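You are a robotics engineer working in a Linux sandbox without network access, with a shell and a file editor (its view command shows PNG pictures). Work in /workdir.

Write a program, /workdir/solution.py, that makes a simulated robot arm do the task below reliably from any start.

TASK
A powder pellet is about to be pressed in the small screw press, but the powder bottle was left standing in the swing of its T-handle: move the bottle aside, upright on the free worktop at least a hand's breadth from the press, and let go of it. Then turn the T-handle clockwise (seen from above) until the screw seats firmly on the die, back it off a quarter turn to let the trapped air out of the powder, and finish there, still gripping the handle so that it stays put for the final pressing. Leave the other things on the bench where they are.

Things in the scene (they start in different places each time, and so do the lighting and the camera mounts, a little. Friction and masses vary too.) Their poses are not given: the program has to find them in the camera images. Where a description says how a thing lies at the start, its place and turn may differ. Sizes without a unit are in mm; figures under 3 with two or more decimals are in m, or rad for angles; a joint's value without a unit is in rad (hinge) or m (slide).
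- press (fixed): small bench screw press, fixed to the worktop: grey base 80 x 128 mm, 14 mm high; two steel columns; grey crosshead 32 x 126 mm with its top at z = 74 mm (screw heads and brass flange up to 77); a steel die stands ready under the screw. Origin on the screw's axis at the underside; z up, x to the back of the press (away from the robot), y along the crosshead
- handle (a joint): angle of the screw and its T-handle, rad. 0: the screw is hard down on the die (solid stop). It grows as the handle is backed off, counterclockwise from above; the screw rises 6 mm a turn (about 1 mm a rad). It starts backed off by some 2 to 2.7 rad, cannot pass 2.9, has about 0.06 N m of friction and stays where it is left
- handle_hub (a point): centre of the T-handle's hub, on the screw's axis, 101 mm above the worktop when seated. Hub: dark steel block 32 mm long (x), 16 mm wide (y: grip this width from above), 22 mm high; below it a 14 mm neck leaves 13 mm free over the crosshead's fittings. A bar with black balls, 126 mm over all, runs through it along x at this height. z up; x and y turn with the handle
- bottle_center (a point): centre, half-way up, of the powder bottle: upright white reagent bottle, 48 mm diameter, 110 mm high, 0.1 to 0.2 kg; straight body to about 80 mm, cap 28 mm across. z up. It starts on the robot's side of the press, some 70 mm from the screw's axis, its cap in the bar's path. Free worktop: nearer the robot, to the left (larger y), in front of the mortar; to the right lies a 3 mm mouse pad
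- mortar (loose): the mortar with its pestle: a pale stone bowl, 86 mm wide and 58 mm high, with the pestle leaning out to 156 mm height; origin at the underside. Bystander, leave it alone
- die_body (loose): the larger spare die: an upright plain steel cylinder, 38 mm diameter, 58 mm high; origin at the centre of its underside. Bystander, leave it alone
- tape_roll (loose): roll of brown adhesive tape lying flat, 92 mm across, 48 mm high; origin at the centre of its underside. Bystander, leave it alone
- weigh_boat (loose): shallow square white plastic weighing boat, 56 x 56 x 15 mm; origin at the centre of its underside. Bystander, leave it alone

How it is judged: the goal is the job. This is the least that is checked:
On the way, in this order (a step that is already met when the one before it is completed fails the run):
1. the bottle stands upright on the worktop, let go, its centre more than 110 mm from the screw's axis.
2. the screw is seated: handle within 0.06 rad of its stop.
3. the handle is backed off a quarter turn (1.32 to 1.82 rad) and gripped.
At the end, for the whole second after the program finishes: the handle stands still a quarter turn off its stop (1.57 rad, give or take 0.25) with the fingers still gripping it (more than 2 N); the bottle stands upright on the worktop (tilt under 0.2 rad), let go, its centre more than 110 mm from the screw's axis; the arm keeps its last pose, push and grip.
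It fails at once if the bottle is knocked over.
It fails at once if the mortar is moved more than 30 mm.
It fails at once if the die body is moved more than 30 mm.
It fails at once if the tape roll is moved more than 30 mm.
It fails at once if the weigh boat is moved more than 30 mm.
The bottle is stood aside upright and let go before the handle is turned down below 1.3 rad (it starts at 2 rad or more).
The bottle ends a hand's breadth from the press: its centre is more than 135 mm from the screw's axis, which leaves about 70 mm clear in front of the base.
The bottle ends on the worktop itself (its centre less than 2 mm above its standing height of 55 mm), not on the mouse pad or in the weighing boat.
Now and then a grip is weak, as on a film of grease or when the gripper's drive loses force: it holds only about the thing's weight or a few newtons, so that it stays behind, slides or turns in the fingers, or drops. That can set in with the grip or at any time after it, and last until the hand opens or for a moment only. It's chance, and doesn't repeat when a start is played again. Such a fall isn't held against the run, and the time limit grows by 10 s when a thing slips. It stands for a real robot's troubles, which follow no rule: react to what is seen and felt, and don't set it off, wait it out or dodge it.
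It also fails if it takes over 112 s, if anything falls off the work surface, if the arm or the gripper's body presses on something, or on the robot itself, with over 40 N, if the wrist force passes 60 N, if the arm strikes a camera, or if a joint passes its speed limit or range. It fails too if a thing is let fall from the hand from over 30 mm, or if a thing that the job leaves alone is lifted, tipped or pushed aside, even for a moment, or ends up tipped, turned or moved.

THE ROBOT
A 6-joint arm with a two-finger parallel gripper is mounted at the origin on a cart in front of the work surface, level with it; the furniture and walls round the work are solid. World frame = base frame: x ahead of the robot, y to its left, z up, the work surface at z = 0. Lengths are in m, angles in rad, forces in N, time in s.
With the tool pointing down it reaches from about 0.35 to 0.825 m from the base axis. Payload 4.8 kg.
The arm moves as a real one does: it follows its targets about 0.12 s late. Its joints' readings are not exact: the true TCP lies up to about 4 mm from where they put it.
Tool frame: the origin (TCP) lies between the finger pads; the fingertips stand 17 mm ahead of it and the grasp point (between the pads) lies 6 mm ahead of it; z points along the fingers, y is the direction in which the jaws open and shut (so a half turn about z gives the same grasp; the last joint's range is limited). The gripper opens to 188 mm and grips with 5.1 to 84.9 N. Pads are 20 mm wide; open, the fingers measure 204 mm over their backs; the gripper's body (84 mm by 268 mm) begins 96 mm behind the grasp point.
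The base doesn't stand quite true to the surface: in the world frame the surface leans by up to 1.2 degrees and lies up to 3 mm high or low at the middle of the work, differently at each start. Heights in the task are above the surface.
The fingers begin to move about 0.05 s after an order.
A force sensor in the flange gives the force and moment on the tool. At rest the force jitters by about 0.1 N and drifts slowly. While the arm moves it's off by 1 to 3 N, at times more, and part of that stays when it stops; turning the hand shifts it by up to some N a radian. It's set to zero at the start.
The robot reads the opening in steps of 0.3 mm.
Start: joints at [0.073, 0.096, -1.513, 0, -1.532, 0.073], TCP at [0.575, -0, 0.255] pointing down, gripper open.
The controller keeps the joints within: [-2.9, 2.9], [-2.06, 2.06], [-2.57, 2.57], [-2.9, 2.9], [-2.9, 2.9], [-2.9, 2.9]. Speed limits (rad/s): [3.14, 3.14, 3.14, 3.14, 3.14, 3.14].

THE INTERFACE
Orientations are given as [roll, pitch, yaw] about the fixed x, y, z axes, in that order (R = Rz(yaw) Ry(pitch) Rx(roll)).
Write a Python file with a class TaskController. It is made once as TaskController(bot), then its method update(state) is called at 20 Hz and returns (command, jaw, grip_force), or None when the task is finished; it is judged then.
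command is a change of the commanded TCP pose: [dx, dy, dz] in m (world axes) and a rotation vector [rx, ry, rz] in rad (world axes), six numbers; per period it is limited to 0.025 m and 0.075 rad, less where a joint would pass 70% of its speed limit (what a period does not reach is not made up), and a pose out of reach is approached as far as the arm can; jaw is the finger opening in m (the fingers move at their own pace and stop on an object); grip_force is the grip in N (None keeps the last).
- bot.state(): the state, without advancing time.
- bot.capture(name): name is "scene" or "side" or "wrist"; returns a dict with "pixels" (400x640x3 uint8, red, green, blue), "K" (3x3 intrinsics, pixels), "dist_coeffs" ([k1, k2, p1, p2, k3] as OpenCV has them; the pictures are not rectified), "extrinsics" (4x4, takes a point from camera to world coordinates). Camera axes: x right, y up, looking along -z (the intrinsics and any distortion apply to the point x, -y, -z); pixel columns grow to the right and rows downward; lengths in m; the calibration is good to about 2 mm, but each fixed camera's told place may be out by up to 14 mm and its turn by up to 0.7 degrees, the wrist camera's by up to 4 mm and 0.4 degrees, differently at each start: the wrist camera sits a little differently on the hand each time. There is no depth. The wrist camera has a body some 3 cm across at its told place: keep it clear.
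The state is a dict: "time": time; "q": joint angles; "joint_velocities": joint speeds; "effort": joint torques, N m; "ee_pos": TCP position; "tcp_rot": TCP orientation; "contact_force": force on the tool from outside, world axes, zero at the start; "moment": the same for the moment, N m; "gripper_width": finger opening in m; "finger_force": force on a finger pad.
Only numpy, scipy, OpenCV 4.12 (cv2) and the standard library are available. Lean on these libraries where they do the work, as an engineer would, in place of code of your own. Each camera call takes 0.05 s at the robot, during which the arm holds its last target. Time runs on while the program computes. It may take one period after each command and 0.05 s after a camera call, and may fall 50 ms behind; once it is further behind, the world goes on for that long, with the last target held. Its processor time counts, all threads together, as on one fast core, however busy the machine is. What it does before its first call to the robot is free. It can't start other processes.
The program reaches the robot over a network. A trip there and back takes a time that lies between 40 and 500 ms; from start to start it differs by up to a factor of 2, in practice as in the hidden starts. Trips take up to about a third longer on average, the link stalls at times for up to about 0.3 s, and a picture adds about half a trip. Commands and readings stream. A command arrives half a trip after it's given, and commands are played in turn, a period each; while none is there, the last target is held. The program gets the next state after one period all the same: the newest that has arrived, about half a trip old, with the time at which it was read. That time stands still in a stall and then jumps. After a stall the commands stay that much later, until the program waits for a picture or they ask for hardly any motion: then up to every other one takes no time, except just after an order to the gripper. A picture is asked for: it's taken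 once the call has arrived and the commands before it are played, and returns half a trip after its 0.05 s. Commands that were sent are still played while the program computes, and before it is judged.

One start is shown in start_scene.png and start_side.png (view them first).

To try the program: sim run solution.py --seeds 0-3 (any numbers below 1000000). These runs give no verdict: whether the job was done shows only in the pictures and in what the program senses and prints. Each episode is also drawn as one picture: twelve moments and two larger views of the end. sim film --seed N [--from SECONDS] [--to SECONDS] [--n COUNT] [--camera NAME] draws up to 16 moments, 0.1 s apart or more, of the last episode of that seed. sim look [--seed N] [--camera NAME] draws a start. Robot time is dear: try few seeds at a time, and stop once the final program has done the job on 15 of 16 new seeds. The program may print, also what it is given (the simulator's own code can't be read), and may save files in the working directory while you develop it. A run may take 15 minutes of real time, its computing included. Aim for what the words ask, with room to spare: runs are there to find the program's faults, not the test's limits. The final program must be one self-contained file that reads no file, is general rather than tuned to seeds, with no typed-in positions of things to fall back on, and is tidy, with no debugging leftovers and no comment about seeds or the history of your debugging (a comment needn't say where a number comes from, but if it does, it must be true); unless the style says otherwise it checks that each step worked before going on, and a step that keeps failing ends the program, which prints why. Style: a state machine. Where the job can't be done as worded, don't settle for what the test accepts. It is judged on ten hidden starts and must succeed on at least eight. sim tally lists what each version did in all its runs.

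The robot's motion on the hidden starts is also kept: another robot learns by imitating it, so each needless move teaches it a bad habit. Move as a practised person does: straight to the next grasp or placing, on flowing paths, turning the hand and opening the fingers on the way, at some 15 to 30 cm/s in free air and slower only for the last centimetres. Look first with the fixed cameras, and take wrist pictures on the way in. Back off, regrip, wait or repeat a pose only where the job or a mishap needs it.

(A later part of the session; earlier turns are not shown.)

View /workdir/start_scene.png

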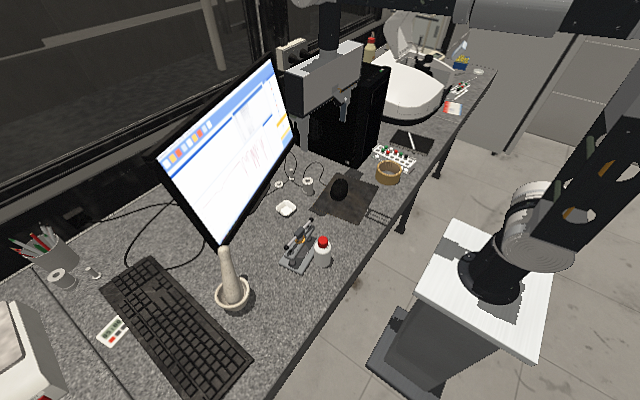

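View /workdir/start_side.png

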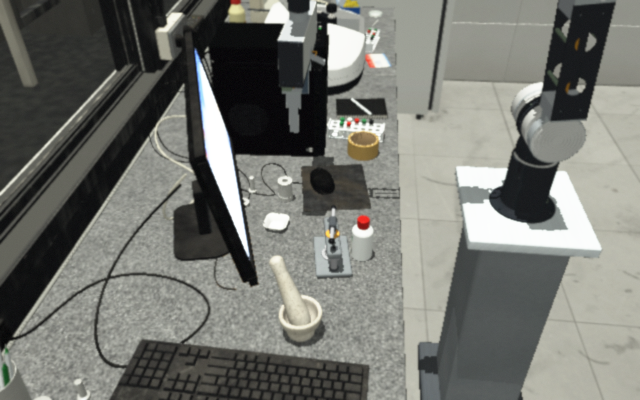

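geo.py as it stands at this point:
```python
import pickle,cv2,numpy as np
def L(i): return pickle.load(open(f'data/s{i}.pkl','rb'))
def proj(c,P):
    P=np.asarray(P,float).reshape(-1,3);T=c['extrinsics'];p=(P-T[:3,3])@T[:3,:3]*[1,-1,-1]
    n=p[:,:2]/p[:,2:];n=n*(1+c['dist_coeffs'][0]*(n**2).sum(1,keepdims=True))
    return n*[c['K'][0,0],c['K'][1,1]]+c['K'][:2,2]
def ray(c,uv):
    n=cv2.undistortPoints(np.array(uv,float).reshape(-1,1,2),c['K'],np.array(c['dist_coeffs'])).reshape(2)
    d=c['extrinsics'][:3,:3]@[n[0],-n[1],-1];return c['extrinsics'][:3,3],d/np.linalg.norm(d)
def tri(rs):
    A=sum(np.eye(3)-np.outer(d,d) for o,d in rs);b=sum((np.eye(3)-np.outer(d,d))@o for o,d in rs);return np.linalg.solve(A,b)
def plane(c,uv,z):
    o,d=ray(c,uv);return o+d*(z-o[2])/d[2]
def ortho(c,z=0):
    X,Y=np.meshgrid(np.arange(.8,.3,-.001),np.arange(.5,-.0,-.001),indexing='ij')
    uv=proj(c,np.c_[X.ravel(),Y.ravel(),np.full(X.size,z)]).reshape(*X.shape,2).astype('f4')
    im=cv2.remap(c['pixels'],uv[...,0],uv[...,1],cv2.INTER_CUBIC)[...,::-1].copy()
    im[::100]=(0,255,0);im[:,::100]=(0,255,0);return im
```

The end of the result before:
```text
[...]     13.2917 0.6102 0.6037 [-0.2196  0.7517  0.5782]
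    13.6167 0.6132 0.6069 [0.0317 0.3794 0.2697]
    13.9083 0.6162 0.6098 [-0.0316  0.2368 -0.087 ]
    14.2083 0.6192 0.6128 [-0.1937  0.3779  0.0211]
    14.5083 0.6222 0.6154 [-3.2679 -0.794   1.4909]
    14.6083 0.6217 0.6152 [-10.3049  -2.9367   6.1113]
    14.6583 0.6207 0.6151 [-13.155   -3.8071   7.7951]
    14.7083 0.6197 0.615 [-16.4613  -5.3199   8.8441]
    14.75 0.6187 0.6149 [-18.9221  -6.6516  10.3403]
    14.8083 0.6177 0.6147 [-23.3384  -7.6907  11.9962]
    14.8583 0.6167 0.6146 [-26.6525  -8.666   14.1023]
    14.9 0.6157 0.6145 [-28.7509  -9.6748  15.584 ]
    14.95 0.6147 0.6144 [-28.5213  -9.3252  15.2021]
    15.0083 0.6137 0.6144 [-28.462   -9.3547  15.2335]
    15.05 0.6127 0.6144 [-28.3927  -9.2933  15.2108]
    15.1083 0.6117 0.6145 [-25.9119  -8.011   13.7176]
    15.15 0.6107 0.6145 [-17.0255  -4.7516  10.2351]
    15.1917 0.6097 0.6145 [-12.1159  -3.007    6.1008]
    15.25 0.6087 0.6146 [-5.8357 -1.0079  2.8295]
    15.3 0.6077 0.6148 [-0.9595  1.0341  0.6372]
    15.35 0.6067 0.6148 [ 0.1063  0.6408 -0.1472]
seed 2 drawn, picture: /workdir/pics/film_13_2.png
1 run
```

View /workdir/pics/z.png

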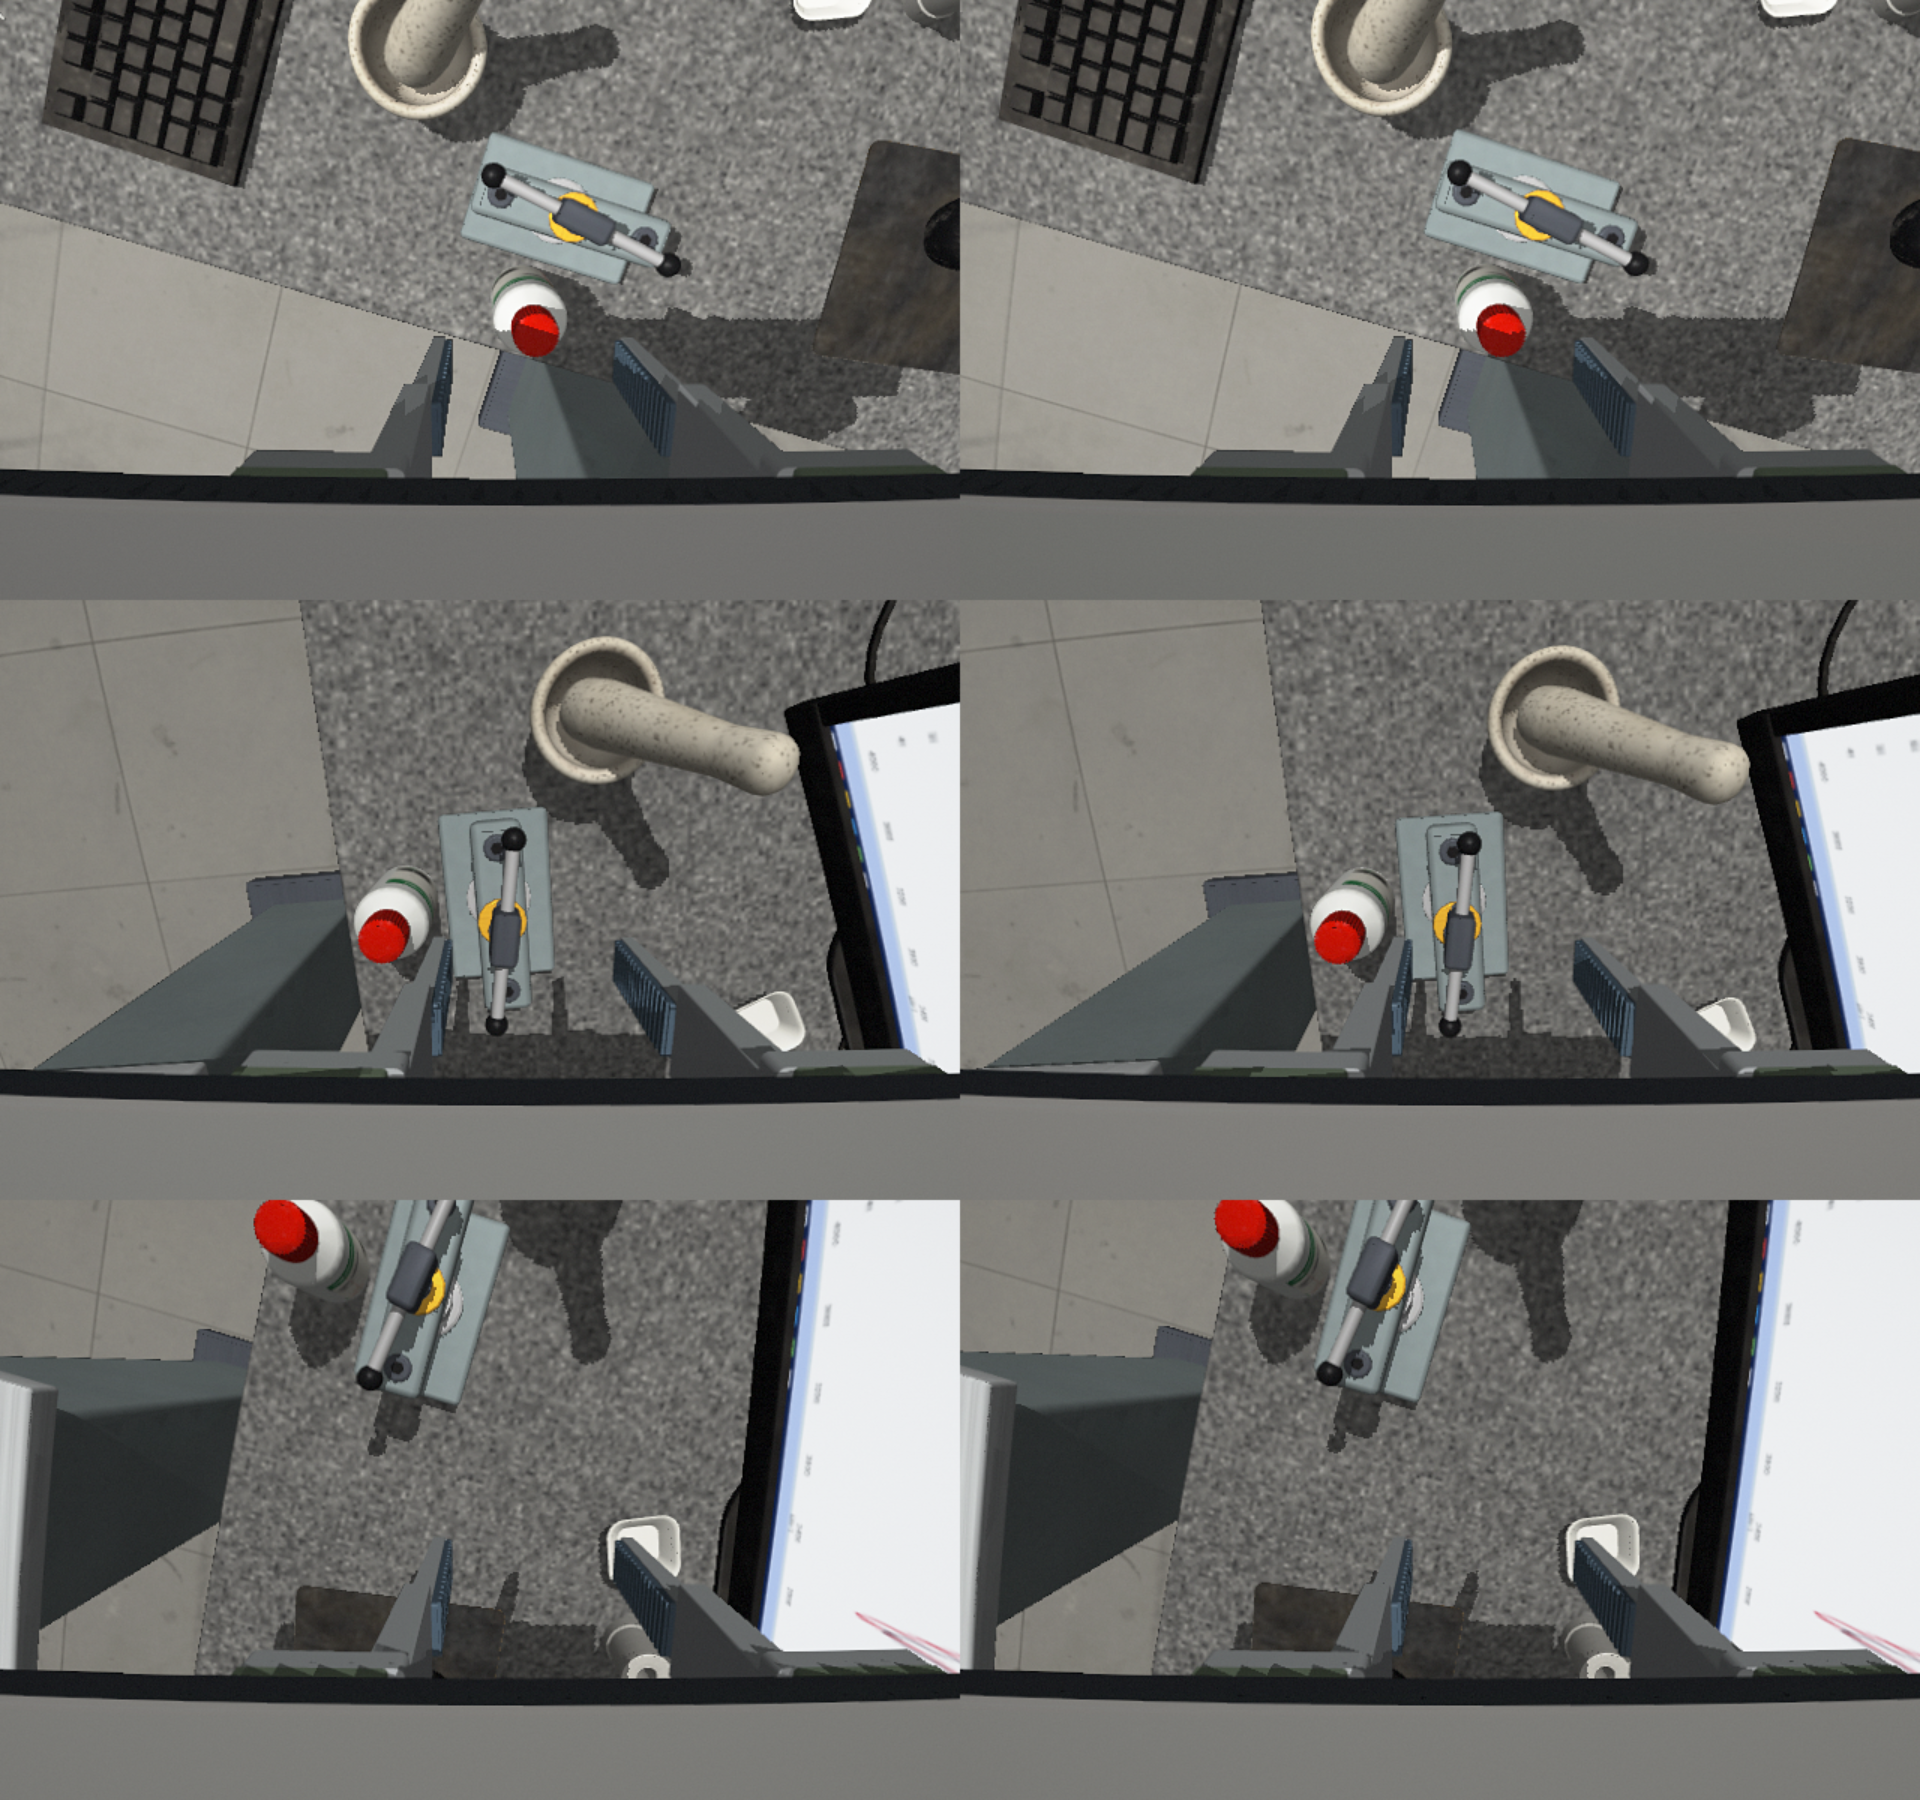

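```bash
cd /workdir; time (for i in $(seq 12 71); do sim look --seed $i --camera wrist >/dev/null; mv pics/look_$i.png data/lw$i.png; done); cat > m3.py <<'E'
from geo import *
c=L(0)['wrist'];o=[]
for i in range(12,72):
    im=cv2.imread(f'data/lw{i}.png');h=cv2.cvtColor(im,cv2.COLOR_BGR2HSV)[:,:300]
    y,x=np.nonzero(cv2.inRange(h,(14,150,70),(28,255,255)))
    if len(x)>20:
        P=plane(c,(x.mean(),y.mean()),.077);o.append((round(float(P@[.955,.296,0]),3),i,P.round(3)[:2].tolist()))
    else:o.append((0,i))
for r in sorted(o):print(r)
E
python3 m3.py; sim tally
```

```text
version 1, probe.py: 1 runs, on seeds 0; peak wrist force 0 N, highest fall 0 mm, largest shift of a thing to be left alone 0 mm
version 2, probe.py: 11 runs, on seeds 1-11; peak wrist force 2 N, highest fall 0 mm, largest shift of a thing to be left alone 0 mm
version 3, probe2.py: 1 runs, on seeds 2; peak wrist force 34 N, highest fall 0 mm, largest shift of a thing to be left alone 0 mm
The program as it stands hasn't run.
mv: cannot stat 'pics/look_12.png': No such file or directory
mv: cannot stat 'pics/look_13.png': No such file or directory
mv: cannot stat 'pics/look_14.png': No such file or directory
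mv: cannot stat 'pics/look_15.png': No such file or directory
mv: cannot stat 'pics/look_16.png': No such file or directory
mv: cannot stat 'pics/look_17.png': No such file or directory
mv: cannot stat 'pics/look_18.png': No such file or directory
mv: cannot stat 'pics/look_19.png': No such file or directory
mv: cannot stat 'pics/look_20.png': No such file or directory
mv: cannot stat 'pics/look_21.png': No such file or directory
mv: cannot stat 'pics/look_22.png': No such file or directory
mv: cannot stat 'pics/look_23.png': No such file or directory
mv: cannot stat 'pics/look_24.png': No such file or directory
mv: cannot stat 'pics/look_25.png': No such file or directory
mv: cannot stat 'pics/look_26.png': No such file or directory
mv: cannot stat 'pics/look_27.png': No such file or directory
mv: cannot stat 'pics/look_28.png': No such file or directory
mv: cannot stat 'pics/look_29.png': No such file or directory
mv: cannot stat 'pics/look_30.png': No such file or directory
mv: cannot stat 'pics/look_31.png': No such file or directory
mv: cannot stat 'pics/look_32.png': No such file or directory
mv: cannot stat 'pics/look_33.png': No such file or directory
mv: cannot stat 'pics/look_34.png': No such file or directory
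mv: cannot stat 'pics/look_35.png': No such file or directory
mv: cannot stat 'pics/look_36.png': No such file or directory
mv: cannot stat 'pics/look_37.png': No such file or directory
mv: cannot stat 'pics/look_38.png': No such file or directory
mv: cannot stat 'pics/look_39.png': No such file or directory
mv: cannot stat 'pics/look_40.png': No such file or directory
mv: cannot stat 'pics/look_41.png': No such file or directory
mv: cannot stat 'pics/look_42.png': No such file or directory
mv: cannot stat 'pics/look_43.png': No such file or directory
mv: cannot stat 'pics/look_44.png': No such file or directory
mv: cannot stat 'pics/look_45.png': No such file or directory
mv: cannot stat 'pics/look_46.png': No such file or directory
mv: cannot stat 'pics/look_47.png': No such file or directory
mv: cannot stat 'pics/look_48.png': No such file or directory
mv: cannot stat 'pics/look_49.png': No such file or directory
mv: cannot stat 'pics/look_50.png': No such file or directory
mv: cannot stat 'pics/look_51.png': No such file or directory
mv: cannot stat 'pics/look_52.png': No such file or directory
mv: cannot stat 'pics/look_53.png': No such file or directory
mv: cannot stat 'pics/look_54.png': No such file or directory
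mv: cannot stat 'pics/look_55.png': No such file or directory
mv: cannot stat 'pics/look_56.png': No such file or directory
mv: cannot stat 'pics/look_57.png': No such file or directory
mv: cannot stat 'pics/look_58.png': No such file or directory
mv: cannot stat 'pics/look_59.png': No such file or directory
mv: cannot stat 'pics/look_60.png': No such file or directory
mv: cannot stat 'pics/look_61.png': No such file or directory
mv: cannot stat 'pics/look_62.png': No such file or directory
mv: cannot stat 'pics/look_63.png': No such file or directory
mv: cannot stat 'pics/look_64.png': No such file or directory
mv: cannot stat 'pics/look_65.png': No such file or directory
mv: cannot stat 'pics/look_66.png': No such file or directory
mv: cannot stat 'pics/look_67.png': No such file or directory
mv: cannot stat 'pics/look_68.png': No such file or directory
mv: cannot stat 'pics/look_69.png': No such file or directory
mv: cannot stat 'pics/look_70.png': No such file or directory
mv: cannot stat 'pics/look_71.png': No such file or directory

real	7m44.838s
user	0m5.001s
sys	0m2.035s
[ WARN:0@0.026] global loadsave.cpp:275 findDecoder imread_('data/lw12.png'): can't open/read file: check file path/integrity
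Traceback (most recent call last):
  File "/workdir/m3.py", line 4, in <module>
    im=cv2.imread(f'data/lw{i}.png');h=cv2.cvtColor(im,cv2.COLOR_BGR2HSV)[:,:300]
                                       ~~~~~~~~~~~~^^^^^^^^^^^^^^^^^^^^^^
cv2.error: OpenCV(4.12.0) /io/opencv/modules/imgproc/src/color.cpp:199: error: (-215:Assertion failed) !_src.empty() in function 'cvtColor'
```

```bash
cd /workdir; ls -t pics | head -5; ls pics/look* | wc -l; for i in $(seq 12 71); do mv pics/look_$((i-9)).png data/lw$i.png; done; python3 m3.py | paste - - -
```

```text
look_62.png
look_61.png
look_60.png
look_59.png
look_58.png
62
(0, 16)	(0, 27)	(0, 30)
(0, 32)	(0, 33)	(0, 34)
(0, 36)	(0, 42)	(0, 44)
(0, 45)	(0, 46)	(0, 53)
(0, 58)	(0, 59)	(0, 60)
(0, 67)	(0.475, 39, [0.435, 0.202])	(0.487, 26, [0.454, 0.181])
(0.498, 17, [0.471, 0.164])	(0.5, 20, [0.471, 0.168])	(0.513, 14, [0.433, 0.336])
(0.529, 61, [0.464, 0.291])	(0.532, 19, [0.44, 0.38])	(0.533, 12, [0.44, 0.381])
(0.549, 25, [0.502, 0.236])	(0.551, 15, [0.468, 0.354])	(0.551, 41, [0.493, 0.27])
(0.551, 47, [0.496, 0.259])	(0.552, 28, [0.513, 0.21])	(0.552, 54, [0.496, 0.264])
(0.553, 62, [0.474, 0.338])	(0.557, 29, [0.526, 0.185])	(0.558, 56, [0.523, 0.196])
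(0.56, 51, [0.518, 0.222])	(0.565, 21, [0.535, 0.183])	(0.567, 64, [0.492, 0.329])
(0.572, 24, [0.496, 0.334])	(0.573, 13, [0.531, 0.222])	(0.573, 40, [0.518, 0.264])
(0.579, 71, [0.531, 0.243])	(0.585, 52, [0.553, 0.193])	(0.59, 69, [0.543, 0.24])
(0.593, 18, [0.535, 0.279])	(0.593, 49, [0.513, 0.348])	(0.595, 70, [0.527, 0.308])
(0.596, 43, [0.543, 0.261])	(0.599, 65, [0.578, 0.158])	(0.607, 66, [0.531, 0.338])
(0.61, 57, [0.588, 0.162])	(0.611, 68, [0.523, 0.378])	(0.615, 50, [0.538, 0.342])
(0.617, 38, [0.584, 0.2])	(0.618, 35, [0.581, 0.212])	(0.622, 22, [0.587, 0.209])
(0.624, 31, [0.584, 0.224])	(0.628, 23, [0.555, 0.329])	(0.63, 55, [0.598, 0.198])
(0.633, 63, [0.559, 0.333])	(0.637, 48, [0.622, 0.145])	(0.639, 37, [0.621, 0.158])
```

```bash
cd /workdir; cat > part1.py <<'E'
"""Stand the powder bottle aside, seat the press screw and back it off a quarter turn.

The fixed cameras find the bottle and the monitor; wrist pictures on the way in give
the exact cap and T-handle. The seat is felt as torque about the screw. The gripper's
long body can swing into the monitor, so the hand leans away from it where it must.
"""
from itertools import combinations, product

import cv2
import numpy as np
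from scipy import ndimage
from scipy.interpolate import BPoly
from scipy.optimize import least_squares
from scipy.spatial.transform import Rotation

PERIOD = 0.05
UP = np.array([0.0, 0.0, 1.0])

# Things (m).
BOTTLE_RADIUS = 0.024
CAP_WIDTH = 0.028
CAP_HEIGHT = 0.100              # middle of the cap above the worktop
HUB_WIDTH = 0.016
HUB_SIDE = 0.022
HUB_HEIGHT = 0.103              # with the screw backed off as it starts
BALL_RADIUS = 0.007
BALL_SPACING = 0.112
FLANGE_HEIGHT = 0.077
BASE = (0.040, 0.064, 0.014)    # half depth, half length, top
CROSSHEAD = (0.016, 0.063, 0.074)
SCREW_RISE = 0.006 / (2 * np.pi)

# Gripper (m, tool frame). The corners are measured from the grasp point.
GRASP_POINT = np.array([0.0, 0.0, 0.006])
BODY_CORNERS = np.array(list(product((-0.03, 0.03), (-0.134, 0.134), (-0.096, -0.21))))


class Failure(Exception):
    """A step cannot be done; the message says why."""


def heading(angle):
    return np.array([np.cos(angle), np.sin(angle), 0.0])


def unit(vector):
    return vector / np.linalg.norm(vector, axis=-1, keepdims=True)


# ---------------------------------------------------------------- perception

class View:
    """One calibrated picture."""

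    def __init__(self, shot):
        self.rgb = np.ascontiguousarray(shot["pixels"])
        self.grey = cv2.cvtColor(self.rgb, cv2.COLOR_RGB2GRAY).astype(np.float32)
        self.hsv = cv2.cvtColor(self.rgb, cv2.COLOR_RGB2HSV)
        self.K = np.array(shot["K"], float)
        self.distortion = np.array(shot["dist_coeffs"], float)
        pose = np.array(shot["extrinsics"], float)
        self.axes = pose[:3, :3] * [1, -1, -1]
        self.origin = pose[:3, 3]

    def rays(self, pixels):
        pixels = np.array(pixels, float)
        flat = cv2.undistortPoints(pixels.reshape(-1, 1, 2), self.K, self.distortion)[:, 0]
        rays = unit(np.c_[flat, np.ones(len(flat))] @ self.axes.T)
        return rays.reshape(pixels.shape[:-1] + (3,))

    def at_height(self, ray, z):
        return self.origin + ray * (z - self.origin[2]) / ray[..., 2:]

    def sample(self, points):
        """Grey levels at an array of world points."""
        local = (points.reshape(-1, 3) - self.origin) @ self.axes
        uv = cv2.projectPoints(local, np.zeros(3), np.zeros(3), self.K, self.distortion)[0]
        levels = ndimage.map_coordinates(self.grey, uv[:, 0, ::-1].T, order=1, mode="nearest")
        return levels.reshape(points.shape[:-1])

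    def top_view(self, image, grid):
        """The image resampled on a level grid; zero where the grid is out of sight."""
        to_camera = self.axes.T @ np.c_[[grid.step, 0, 0], [0, grid.step, 0],
                                        grid.corner - self.origin]
        maps = cv2.initUndistortRectifyMap(self.K, self.distortion, np.linalg.inv(to_camera),
                                           np.eye(3), (grid.size, grid.size), cv2.CV_32FC1)
        return cv2.remap(image, *maps, cv2.INTER_LINEAR)


class Grid:
    """A level square of cells; columns run along x and rows along y."""

    def __init__(self, centre, half, step):
        self.step = step
        self.size = round(2 * half / step) + 1
        self.corner = centre - [half, half, 0]

    def points(self, mask):
        rows, columns = np.nonzero(mask)
        return self.corner + self.step * np.c_[columns, rows, np.zeros(len(rows))]

    def lookup(self, image, points):
        cells = np.rint((points - self.corner) / self.step).astype(int).clip(0, self.size - 1)
        return image[cells[..., 1], cells[..., 0]]


def triangulate(views, rays):
    """The point nearest to the rays, and by how much it misses them."""
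    across = [np.eye(3) - np.outer(ray, ray) for ray in rays]
    point = np.linalg.solve(sum(across), sum(a @ v.origin for a, v in zip(across, views)))
    return point, max(np.linalg.norm(a @ (point - v.origin)) for a, v in zip(across, views))


def cap_sightings(view, z):
    """Red blobs that have the cap's size if they stand at height z."""
    red = (cv2.inRange(view.hsv, (0, 110, 45), (7, 255, 255))
           | cv2.inRange(view.hsv, (172, 110, 45), (180, 255, 255)))
    _, _, stats, centres = cv2.connectedComponentsWithStats(red)
    sightings = []
    for area, centre in zip(stats[1:, cv2.CC_STAT_AREA], centres[1:]):
        if area < 20:
            continue
        point = view.at_height(view.rays(centre), z)
        depth = (point - view.origin) @ view.axes[:, 2]
        if 0.7 < 2 * np.sqrt(area / np.pi) * depth / view.K[0, 0] / CAP_WIDTH < 1.6:
            sightings.append(point)
    return sightings


def find_cap(view, guess, within):
    """The cap seen nearest to a guess, at the guess's height, or None."""
    near = [p for p in cap_sightings(view, guess[2]) if np.linalg.norm(p - guess) < within]
    return min(near, key=lambda p: np.linalg.norm(p - guess), default=None)


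def find_cap_in_stereo(views):
    """The cap on which both fixed cameras agree, within the arm's reach, or None."""
    pairs = [(np.linalg.norm(a - b), (a + b) / 2)
             for a, b in product(*(cap_sightings(view, CAP_HEIGHT) for view in views))]
    pairs = [(gap, p) for gap, p in pairs if gap < 0.08 and 0.3 < np.hypot(*p[:2]) < 0.83]
    return min(pairs, key=lambda pair: pair[0])[1] if pairs else None


def register(view, cap):
    """Correct a fixed camera's told place so that it sees the cap where the wrist does."""
    seen = find_cap(view, cap, 0.07)
    if seen is not None:
        ray = unit(seen - view.origin)
        view.origin = cap - ray * ((cap - view.origin) @ ray)


def find_monitor(views):
    """The lit screen's plane, as a point and the normal into the monitor, or None."""
    outlines = []
    for view in views:
        lit = cv2.inRange(view.hsv, (0, 0, 170), (180, 255, 255))
        lit = cv2.morphologyEx(lit, cv2.MORPH_OPEN, np.ones((2, 2), np.uint8))
        blue = cv2.inRange(view.hsv, (100, 40, 200), (120, 255, 255))
        count, labels = cv2.connectedComponents(lit, connectivity=4)
        screen = labels == np.bincount(labels[(blue & lit) > 0], minlength=count).argmax()
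        # Blue bars run along the screen's top and bottom, so they span its whole height.
        pixels = cv2.findNonZero(blue * screen)
        if pixels is None or len(cv2.convexHull(pixels)) < 4:
            return None
        corners = cv2.approxPolyN(cv2.convexHull(pixels).astype(np.float32), 4).reshape(4, 2)
        outlines.append(view.rays(corners))
    matches = [[triangulate(views, rays) for rays in zip(outlines[0], np.roll(outlines[1], k, 0))]
               for k in range(4)]
    best = min(matches, key=lambda match: sum(miss for _, miss in match))
    if max(miss for _, miss in best) > 0.04:
        return None
    corners = np.array([point for point, _ in best])
    centre = corners.mean(0)
    normal = np.linalg.svd(corners - centre)[2][2]
    return centre, normal * np.sign(normal @ centre)


def ball_ray(view, guess):
    """The ray through the centre of the black ball near a guess, from its outline."""
    ray = unit(guess - view.origin)
    first = unit(np.cross(ray, [1.0, 0.0, 0.0]))
    plane = np.array([first, np.cross(ray, first)])
    angles = np.linspace(0, 2 * np.pi, 36, endpoint=False)
    spokes = np.c_[np.cos(angles), np.sin(angles)]
    radii = np.linspace(0.55, 1.45, 28) * BALL_RADIUS
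    for _ in range(2):
        levels = np.log(view.sample(guess + (spokes @ plane)[:, None] * radii[:, None]) + 25)
        rise = ndimage.gaussian_filter1d(levels, 2, axis=1, order=1, mode="nearest")
        edge = spokes * radii[rise.argmax(1), None] / BALL_RADIUS
        fit = least_squares(lambda c: np.linalg.norm(edge - c[:2], axis=1) - c[2], [0, 0, 1],
                            loss="cauchy", f_scale=0.04, max_nfev=12)
        guess = guess + BALL_RADIUS * fit.x[:2] @ plane
    return unit(guess - view.origin)


def find_handle(view, guess, within):
    """The hub's centre and the bar's direction (0 to pi), from the two balls, or None."""
    grid = Grid(guess, within + 0.07, 0.001)
    seen = view.top_view(view.grey + 10, grid)
    level = np.log(np.where(seen < 10, np.median(view.grey), seen).astype(np.float32))
    core = cv2.GaussianBlur(level, (0, 0), 3.5)
    darkness = cv2.GaussianBlur(level, (0, 0), 9) - core
    balls = grid.points((darkness == cv2.dilate(darkness, np.ones((7, 7)))) & (darkness > 0.1))
    balls = balls[np.argsort(-grid.lookup(darkness, balls))[:20]]
    flange_grid = Grid(guess + (FLANGE_HEIGHT - HUB_HEIGHT) * UP, within + 0.07, 0.001)
    brass = view.top_view(cv2.inRange(view.hsv, (12, 110, 50), (32, 255, 255)), flange_grid)
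    brass = cv2.blur(brass, (27, 27)) / 255

    along_bar = np.r_[0.12:0.32:6j, 0.68:0.88:6j][:, None]
    candidates = []
    for a, b in combinations(balls, 2):
        if abs(np.linalg.norm(a - b) - BALL_SPACING) > 0.009:
            continue
        flange = grid.lookup(brass, (a + b) / 2)
        if flange > 0.1:
            contrast = (grid.lookup(level, a + along_bar * (b - a)).mean()
                        - max(grid.lookup(core, a), grid.lookup(core, b)))
            candidates.append((contrast + flange, a, b))
    if not candidates:
        return None
    _, *ends = max(candidates, key=lambda candidate: candidate[0])
    a, b = (view.at_height(ball_ray(view, end), guess[2]) for end in ends)
    hub = view.origin + ((a + b) / 2 - view.origin) * BALL_SPACING / np.linalg.norm(a - b)
    return hub, np.arctan2(b[1] - a[1], b[0] - a[0]) % np.pi


def find_press_yaw(view, foot):
    """The turn at which the long edges of base and crosshead match the picture best."""
    yaws = np.arange(-1.0, 1.0, 0.02)
    edges = np.array([[side * depth, y * length, top]
                      for (depth, length, top), side in product((BASE, CROSSHEAD), (-1, 1))
                      for y in np.linspace(-0.85, 0.85, 12)]).reshape(4, 12, 1, 3)
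    probes = edges + np.outer(np.linspace(-0.003, 0.003, 4), [1, 0, 0])
    turns = Rotation.from_rotvec(np.outer(yaws, UP)).as_matrix()
    levels = np.log(view.sample(foot + np.einsum("aij,epkj->aepki", turns, probes)) + 10)
    steps = np.diff(levels, axis=3).clip(-0.2, 0.2).mean(2)
    return yaws[ndimage.gaussian_filter1d(np.abs(steps).max(2).sum(1), 1).argmax()]


def bare_worktop(view, grid):
    """Cells in which a picture shows the worktop's grey speckle, lit or in shadow."""
    rgb = view.top_view(view.rgb, grid)
    level = np.log(rgb.mean(2, dtype=np.float32) + 12)
    grain = np.abs(cv2.GaussianBlur(level, (0, 0), 0.9) - cv2.GaussianBlur(level, (0, 0), 2.2))
    grain = cv2.medianBlur((grain * 2000).clip(0, 255).astype(np.uint8), 11)
    colour = cv2.medianBlur(rgb, 7).astype(np.float32) + 1
    light = colour.mean(2)
    warmth = (colour[..., 0] - colour[..., 2]) / light
    typical = (grain > np.median(grain[light > 40])) & (light > 40)
    light /= np.median(light[typical])
    bare = ((grain > 0.45 * np.median(grain[typical])) & (light > 0.4) & (light < 1.25)
            & (np.abs(warmth - np.median(warmth[typical])) < 0.05))
    disc = cv2.getStructuringElement(cv2.MORPH_ELLIPSE, (15, 15))
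    bare = cv2.medianBlur(bare.astype(np.uint8), 5)
    return cv2.morphologyEx(bare, cv2.MORPH_OPEN, disc) > 0
E
cat > t1.py <<'E'
from part1 import *
import pickle,time
from geo import L
np.set_printoptions(precision=4,suppress=True,linewidth=200)
W=pickle.load(open('data/w.pkl','rb'));n=np.array([.955,.296,0])
def show(v,g):
    b=bare_worktop(v,g);im=v.top_view(v.rgb,g)[...,::-1].copy();im[b,1]=200;return im.transpose(1,0,2)[::-1,::-1]
ims=[]
for w in W[:4]:
    t=time.time();v=View(w);h,a=find_handle(v,np.array([.365,.325,.103]),.1);y=find_press_yaw(v,h-.103*UP)
    print(h,a,y,find_cap(v,np.r_[.365,.325,h[2]-.003],.05),time.time()-t)
    ims.append(show(v,Grid(np.array([.365,.325,0]),.25,.002)))
for i in range(12):
    d=L(i);vs=[View(d[k]) for k in ('scene','side')];c=find_cap_in_stereo(vs)
    for v in vs:register(v,c)
    m=find_monitor(vs)
    if m: p,k=m;q=np.array([.7,.25,.2]);print(i,c,k,q@n+(p-q)@k/(n@k),find_handle(View(d['wrist']),c,.1))
    else: print(i,None)
    ims+=[show(v,Grid(c-.1*UP,.25,.002)) for v in vs]
cv2.imwrite('pics/z.png',np.vstack([np.hstack(ims[k:k+7]) for k in range(0,28,7)]))
E
python3 t1.py
```

View /workdir/pics/z.png

```text
[0.4244 0.2984 0.1045] 1.4099885249146387 8.881784197001252e-16 [0.3547 0.3032 0.1015] 0.12781000137329102
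[0.4244 0.2985 0.1041] 1.410379320269673 8.881784197001252e-16 [0.3547 0.3031 0.1011] 0.09716939926147461
[0.4282 0.2986 0.1041] 1.4096645976975561 8.881784197001252e-16 [0.3584 0.3035 0.1011] 0.09753704071044922
[0.4282 0.2986 0.1042] 1.4087797533921975 8.881784197001252e-16 [0.3584 0.3035 0.1012] 0.08938074111938477
0 [0.5041 0.2894 0.1   ] [ 0.9178  0.3254 -0.2273] 0.724689951297798 (array([0.5586, 0.2456, 0.1115]), np.float64(1.1347971954438814))
1 [0.4572 0.3142 0.1   ] [ 0.9238  0.304  -0.2326] 0.7350994777239492 (array([0.5246, 0.3162, 0.1135]), np.float64(1.6746526680746674))
2 [0.3647 0.3258 0.1   ] [ 0.9271  0.322  -0.1918] 0.7346545449235522 None
3 [0.4546 0.2992 0.1   ] [ 0.9245  0.3151 -0.2144] 0.7209052870756838 (array([0.5228, 0.2975, 0.1074]), np.float64(1.7178830486076426))
4 [0.4265 0.3552 0.1   ] [ 0.9168  0.3266 -0.2299] 0.7299154034428782 None
5 [0.5269 0.1797 0.1   ] [ 0.9229  0.3286 -0.2007] 0.7300643417401872 (array([0.5896, 0.1509, 0.1019]), np.float64(0.8448011297769265))
6 [0.4512 0.2493 0.1   ] [ 0.9233  0.3136 -0.2219] 0.7373292537437661 None
7 [0.4668 0.326  0.1   ] [ 0.9245  0.3262 -0.1971] 0.7279831926101366 (array([0.5249, 0.2834, 0.1114]), np.float64(1.3415103666921149))
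8 [ 0.4005 -0.6786  0.1   ] [ 0.9273  0.3028 -0.2201] 0.712262208024885 None
9 None
10 None
11 None
```

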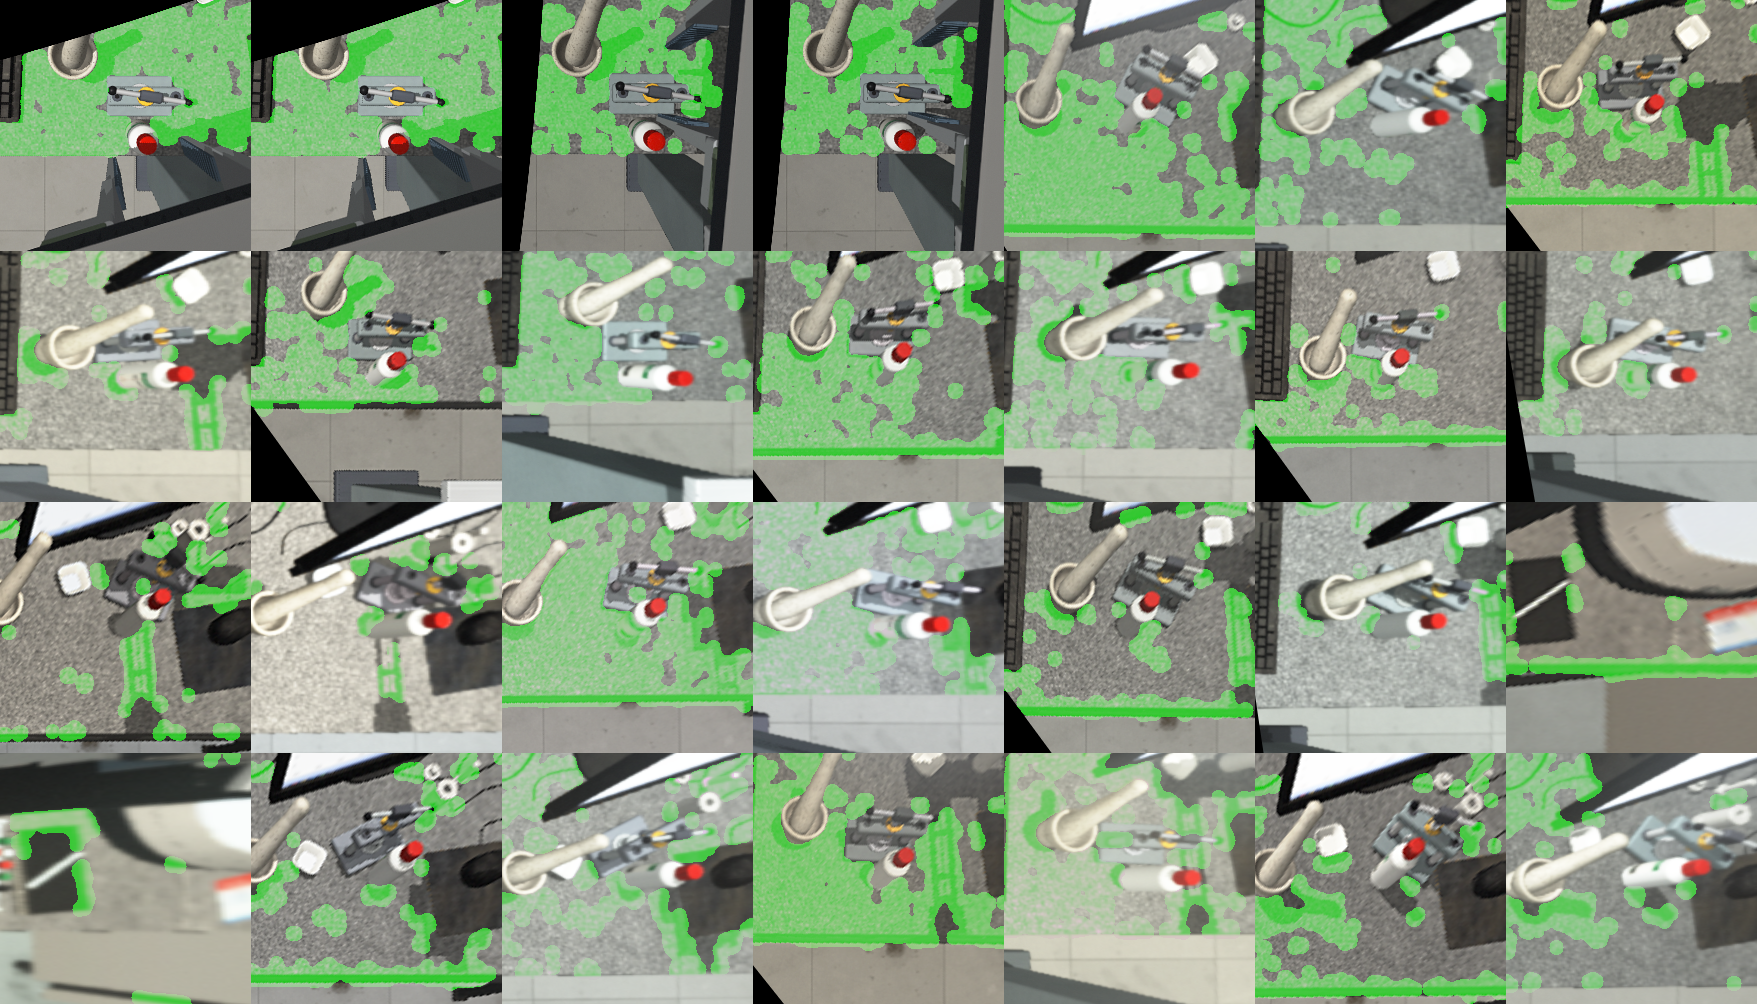

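```bash
cd /workdir; cat > t2.py <<'E'
from part1 import *
import pickle,time
from geo import L
np.set_printoptions(precision=4,suppress=True,linewidth=200)
W=pickle.load(open('data/w.pkl','rb'));n=np.array([.955,.296,0])
P=[]
for w in (L(2)['wrist'],W[3],W[5]):
    v=View(w);blue=cv2.inRange(v.hsv,(100,40,200),(120,255,255))
    lit=cv2.inRange(v.hsv,(0,0,150),(180,255,255));edge=(cv2.dilate(blue,np.ones((3,3)))&lit&~cv2.erode(lit,np.ones((3,3))))
    r=v.rays(cv2.findNonZero(edge)[:,0]);k=np.ones(len(r),bool)
    for t in(.05,.02,.01,.005,.003):
        m=np.linalg.svd(r[k],full_matrices=False)[2][2];k=abs(r@m)<t
    P.append((m,m@v.origin));print(m,k.sum(),len(r))
for j in(1,2):
  for y in (.15,.35):
    p=np.linalg.solve([P[0][0],P[j][0],[0,1,0]],[P[0][1],P[j][1],y]);print(p,p@n)
ims=[]
for i in (2,8,9,10,11):
    o=[]
    for k,x in (('scene',125),('side',130)):
        v=View(L(i)[k]);im=v.rgb[...,::-1].copy();im[cv2.inRange(v.hsv,(100,40,200),(120,255,255))>0]=(0,0,255);o.append(im[30:300,x:x+180])
    ims.append(np.vstack(o))
cv2.imwrite('pics/z.png',cv2.resize(np.hstack(ims),None,fx=2,fy=2,interpolation=0))
E
python3 t2.py
```

View /workdir/pics/z.png

```text
[0.9271 0.2978 0.2277] 543 543
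[-0.7906 -0.2506 -0.5587] 255 275
[-0.8046 -0.2542 -0.5367] 326 346
[0.6924 0.15   0.1043] 0.7056037767179831
[0.6277 0.35   0.1062] 0.7030177748172439
[0.6913 0.15   0.1084] 0.7046351949234976
[0.6265 0.35   0.111 ] 0.7018916818618568
```

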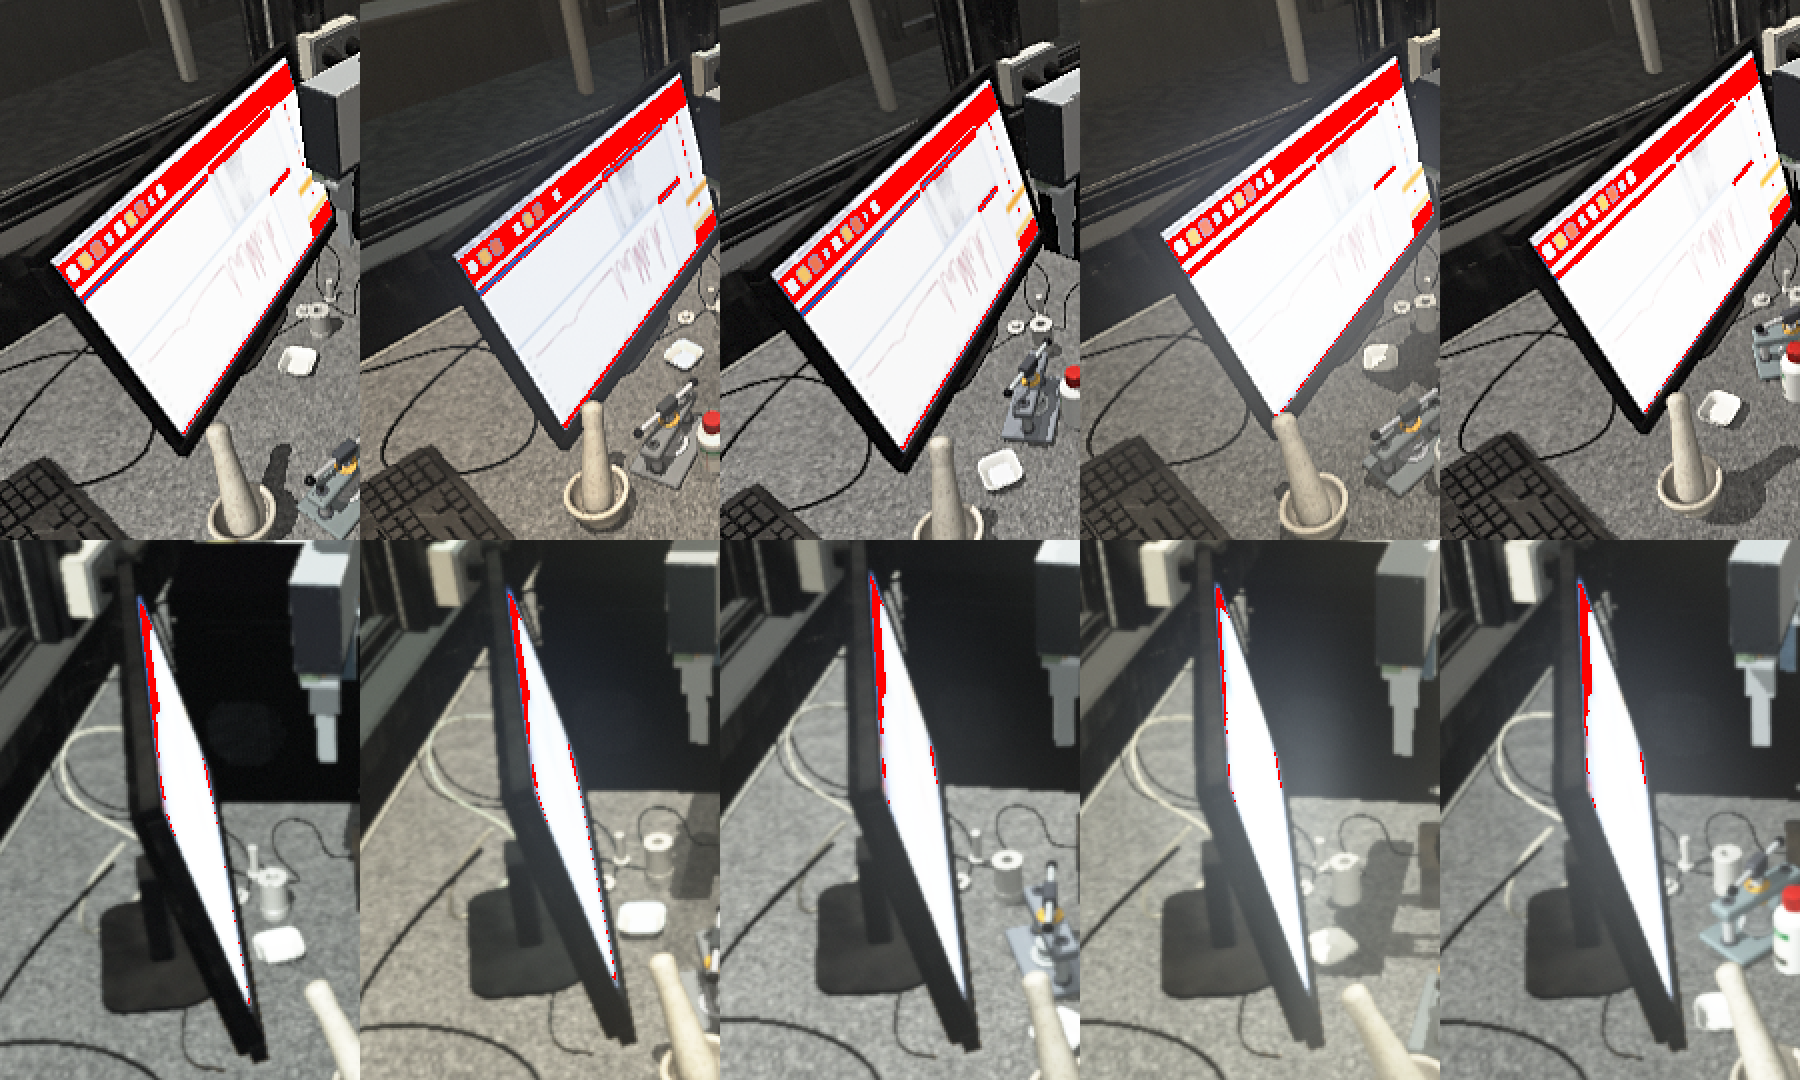

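```bash
cd /workdir; sim film --seed 2 --from 12.2 --to 14.9 --n 4 --camera side | tee /tmp/o; cp $(grep -o '/workdir.*png' /tmp/o) pics/z.png;  sim film --seed 2 --from 12.2 --to 14.9 --n 4 --camera scene | tee /tmp/o; cp $(grep -o '/workdir.*png' /tmp/o) pics/z2.png
```

View /workdir/pics/z.png

View /workdir/pics/z2.png

```text
picture: /workdir/pics/part_0_2.png
picture: /workdir/pics/part_1_2.png
```

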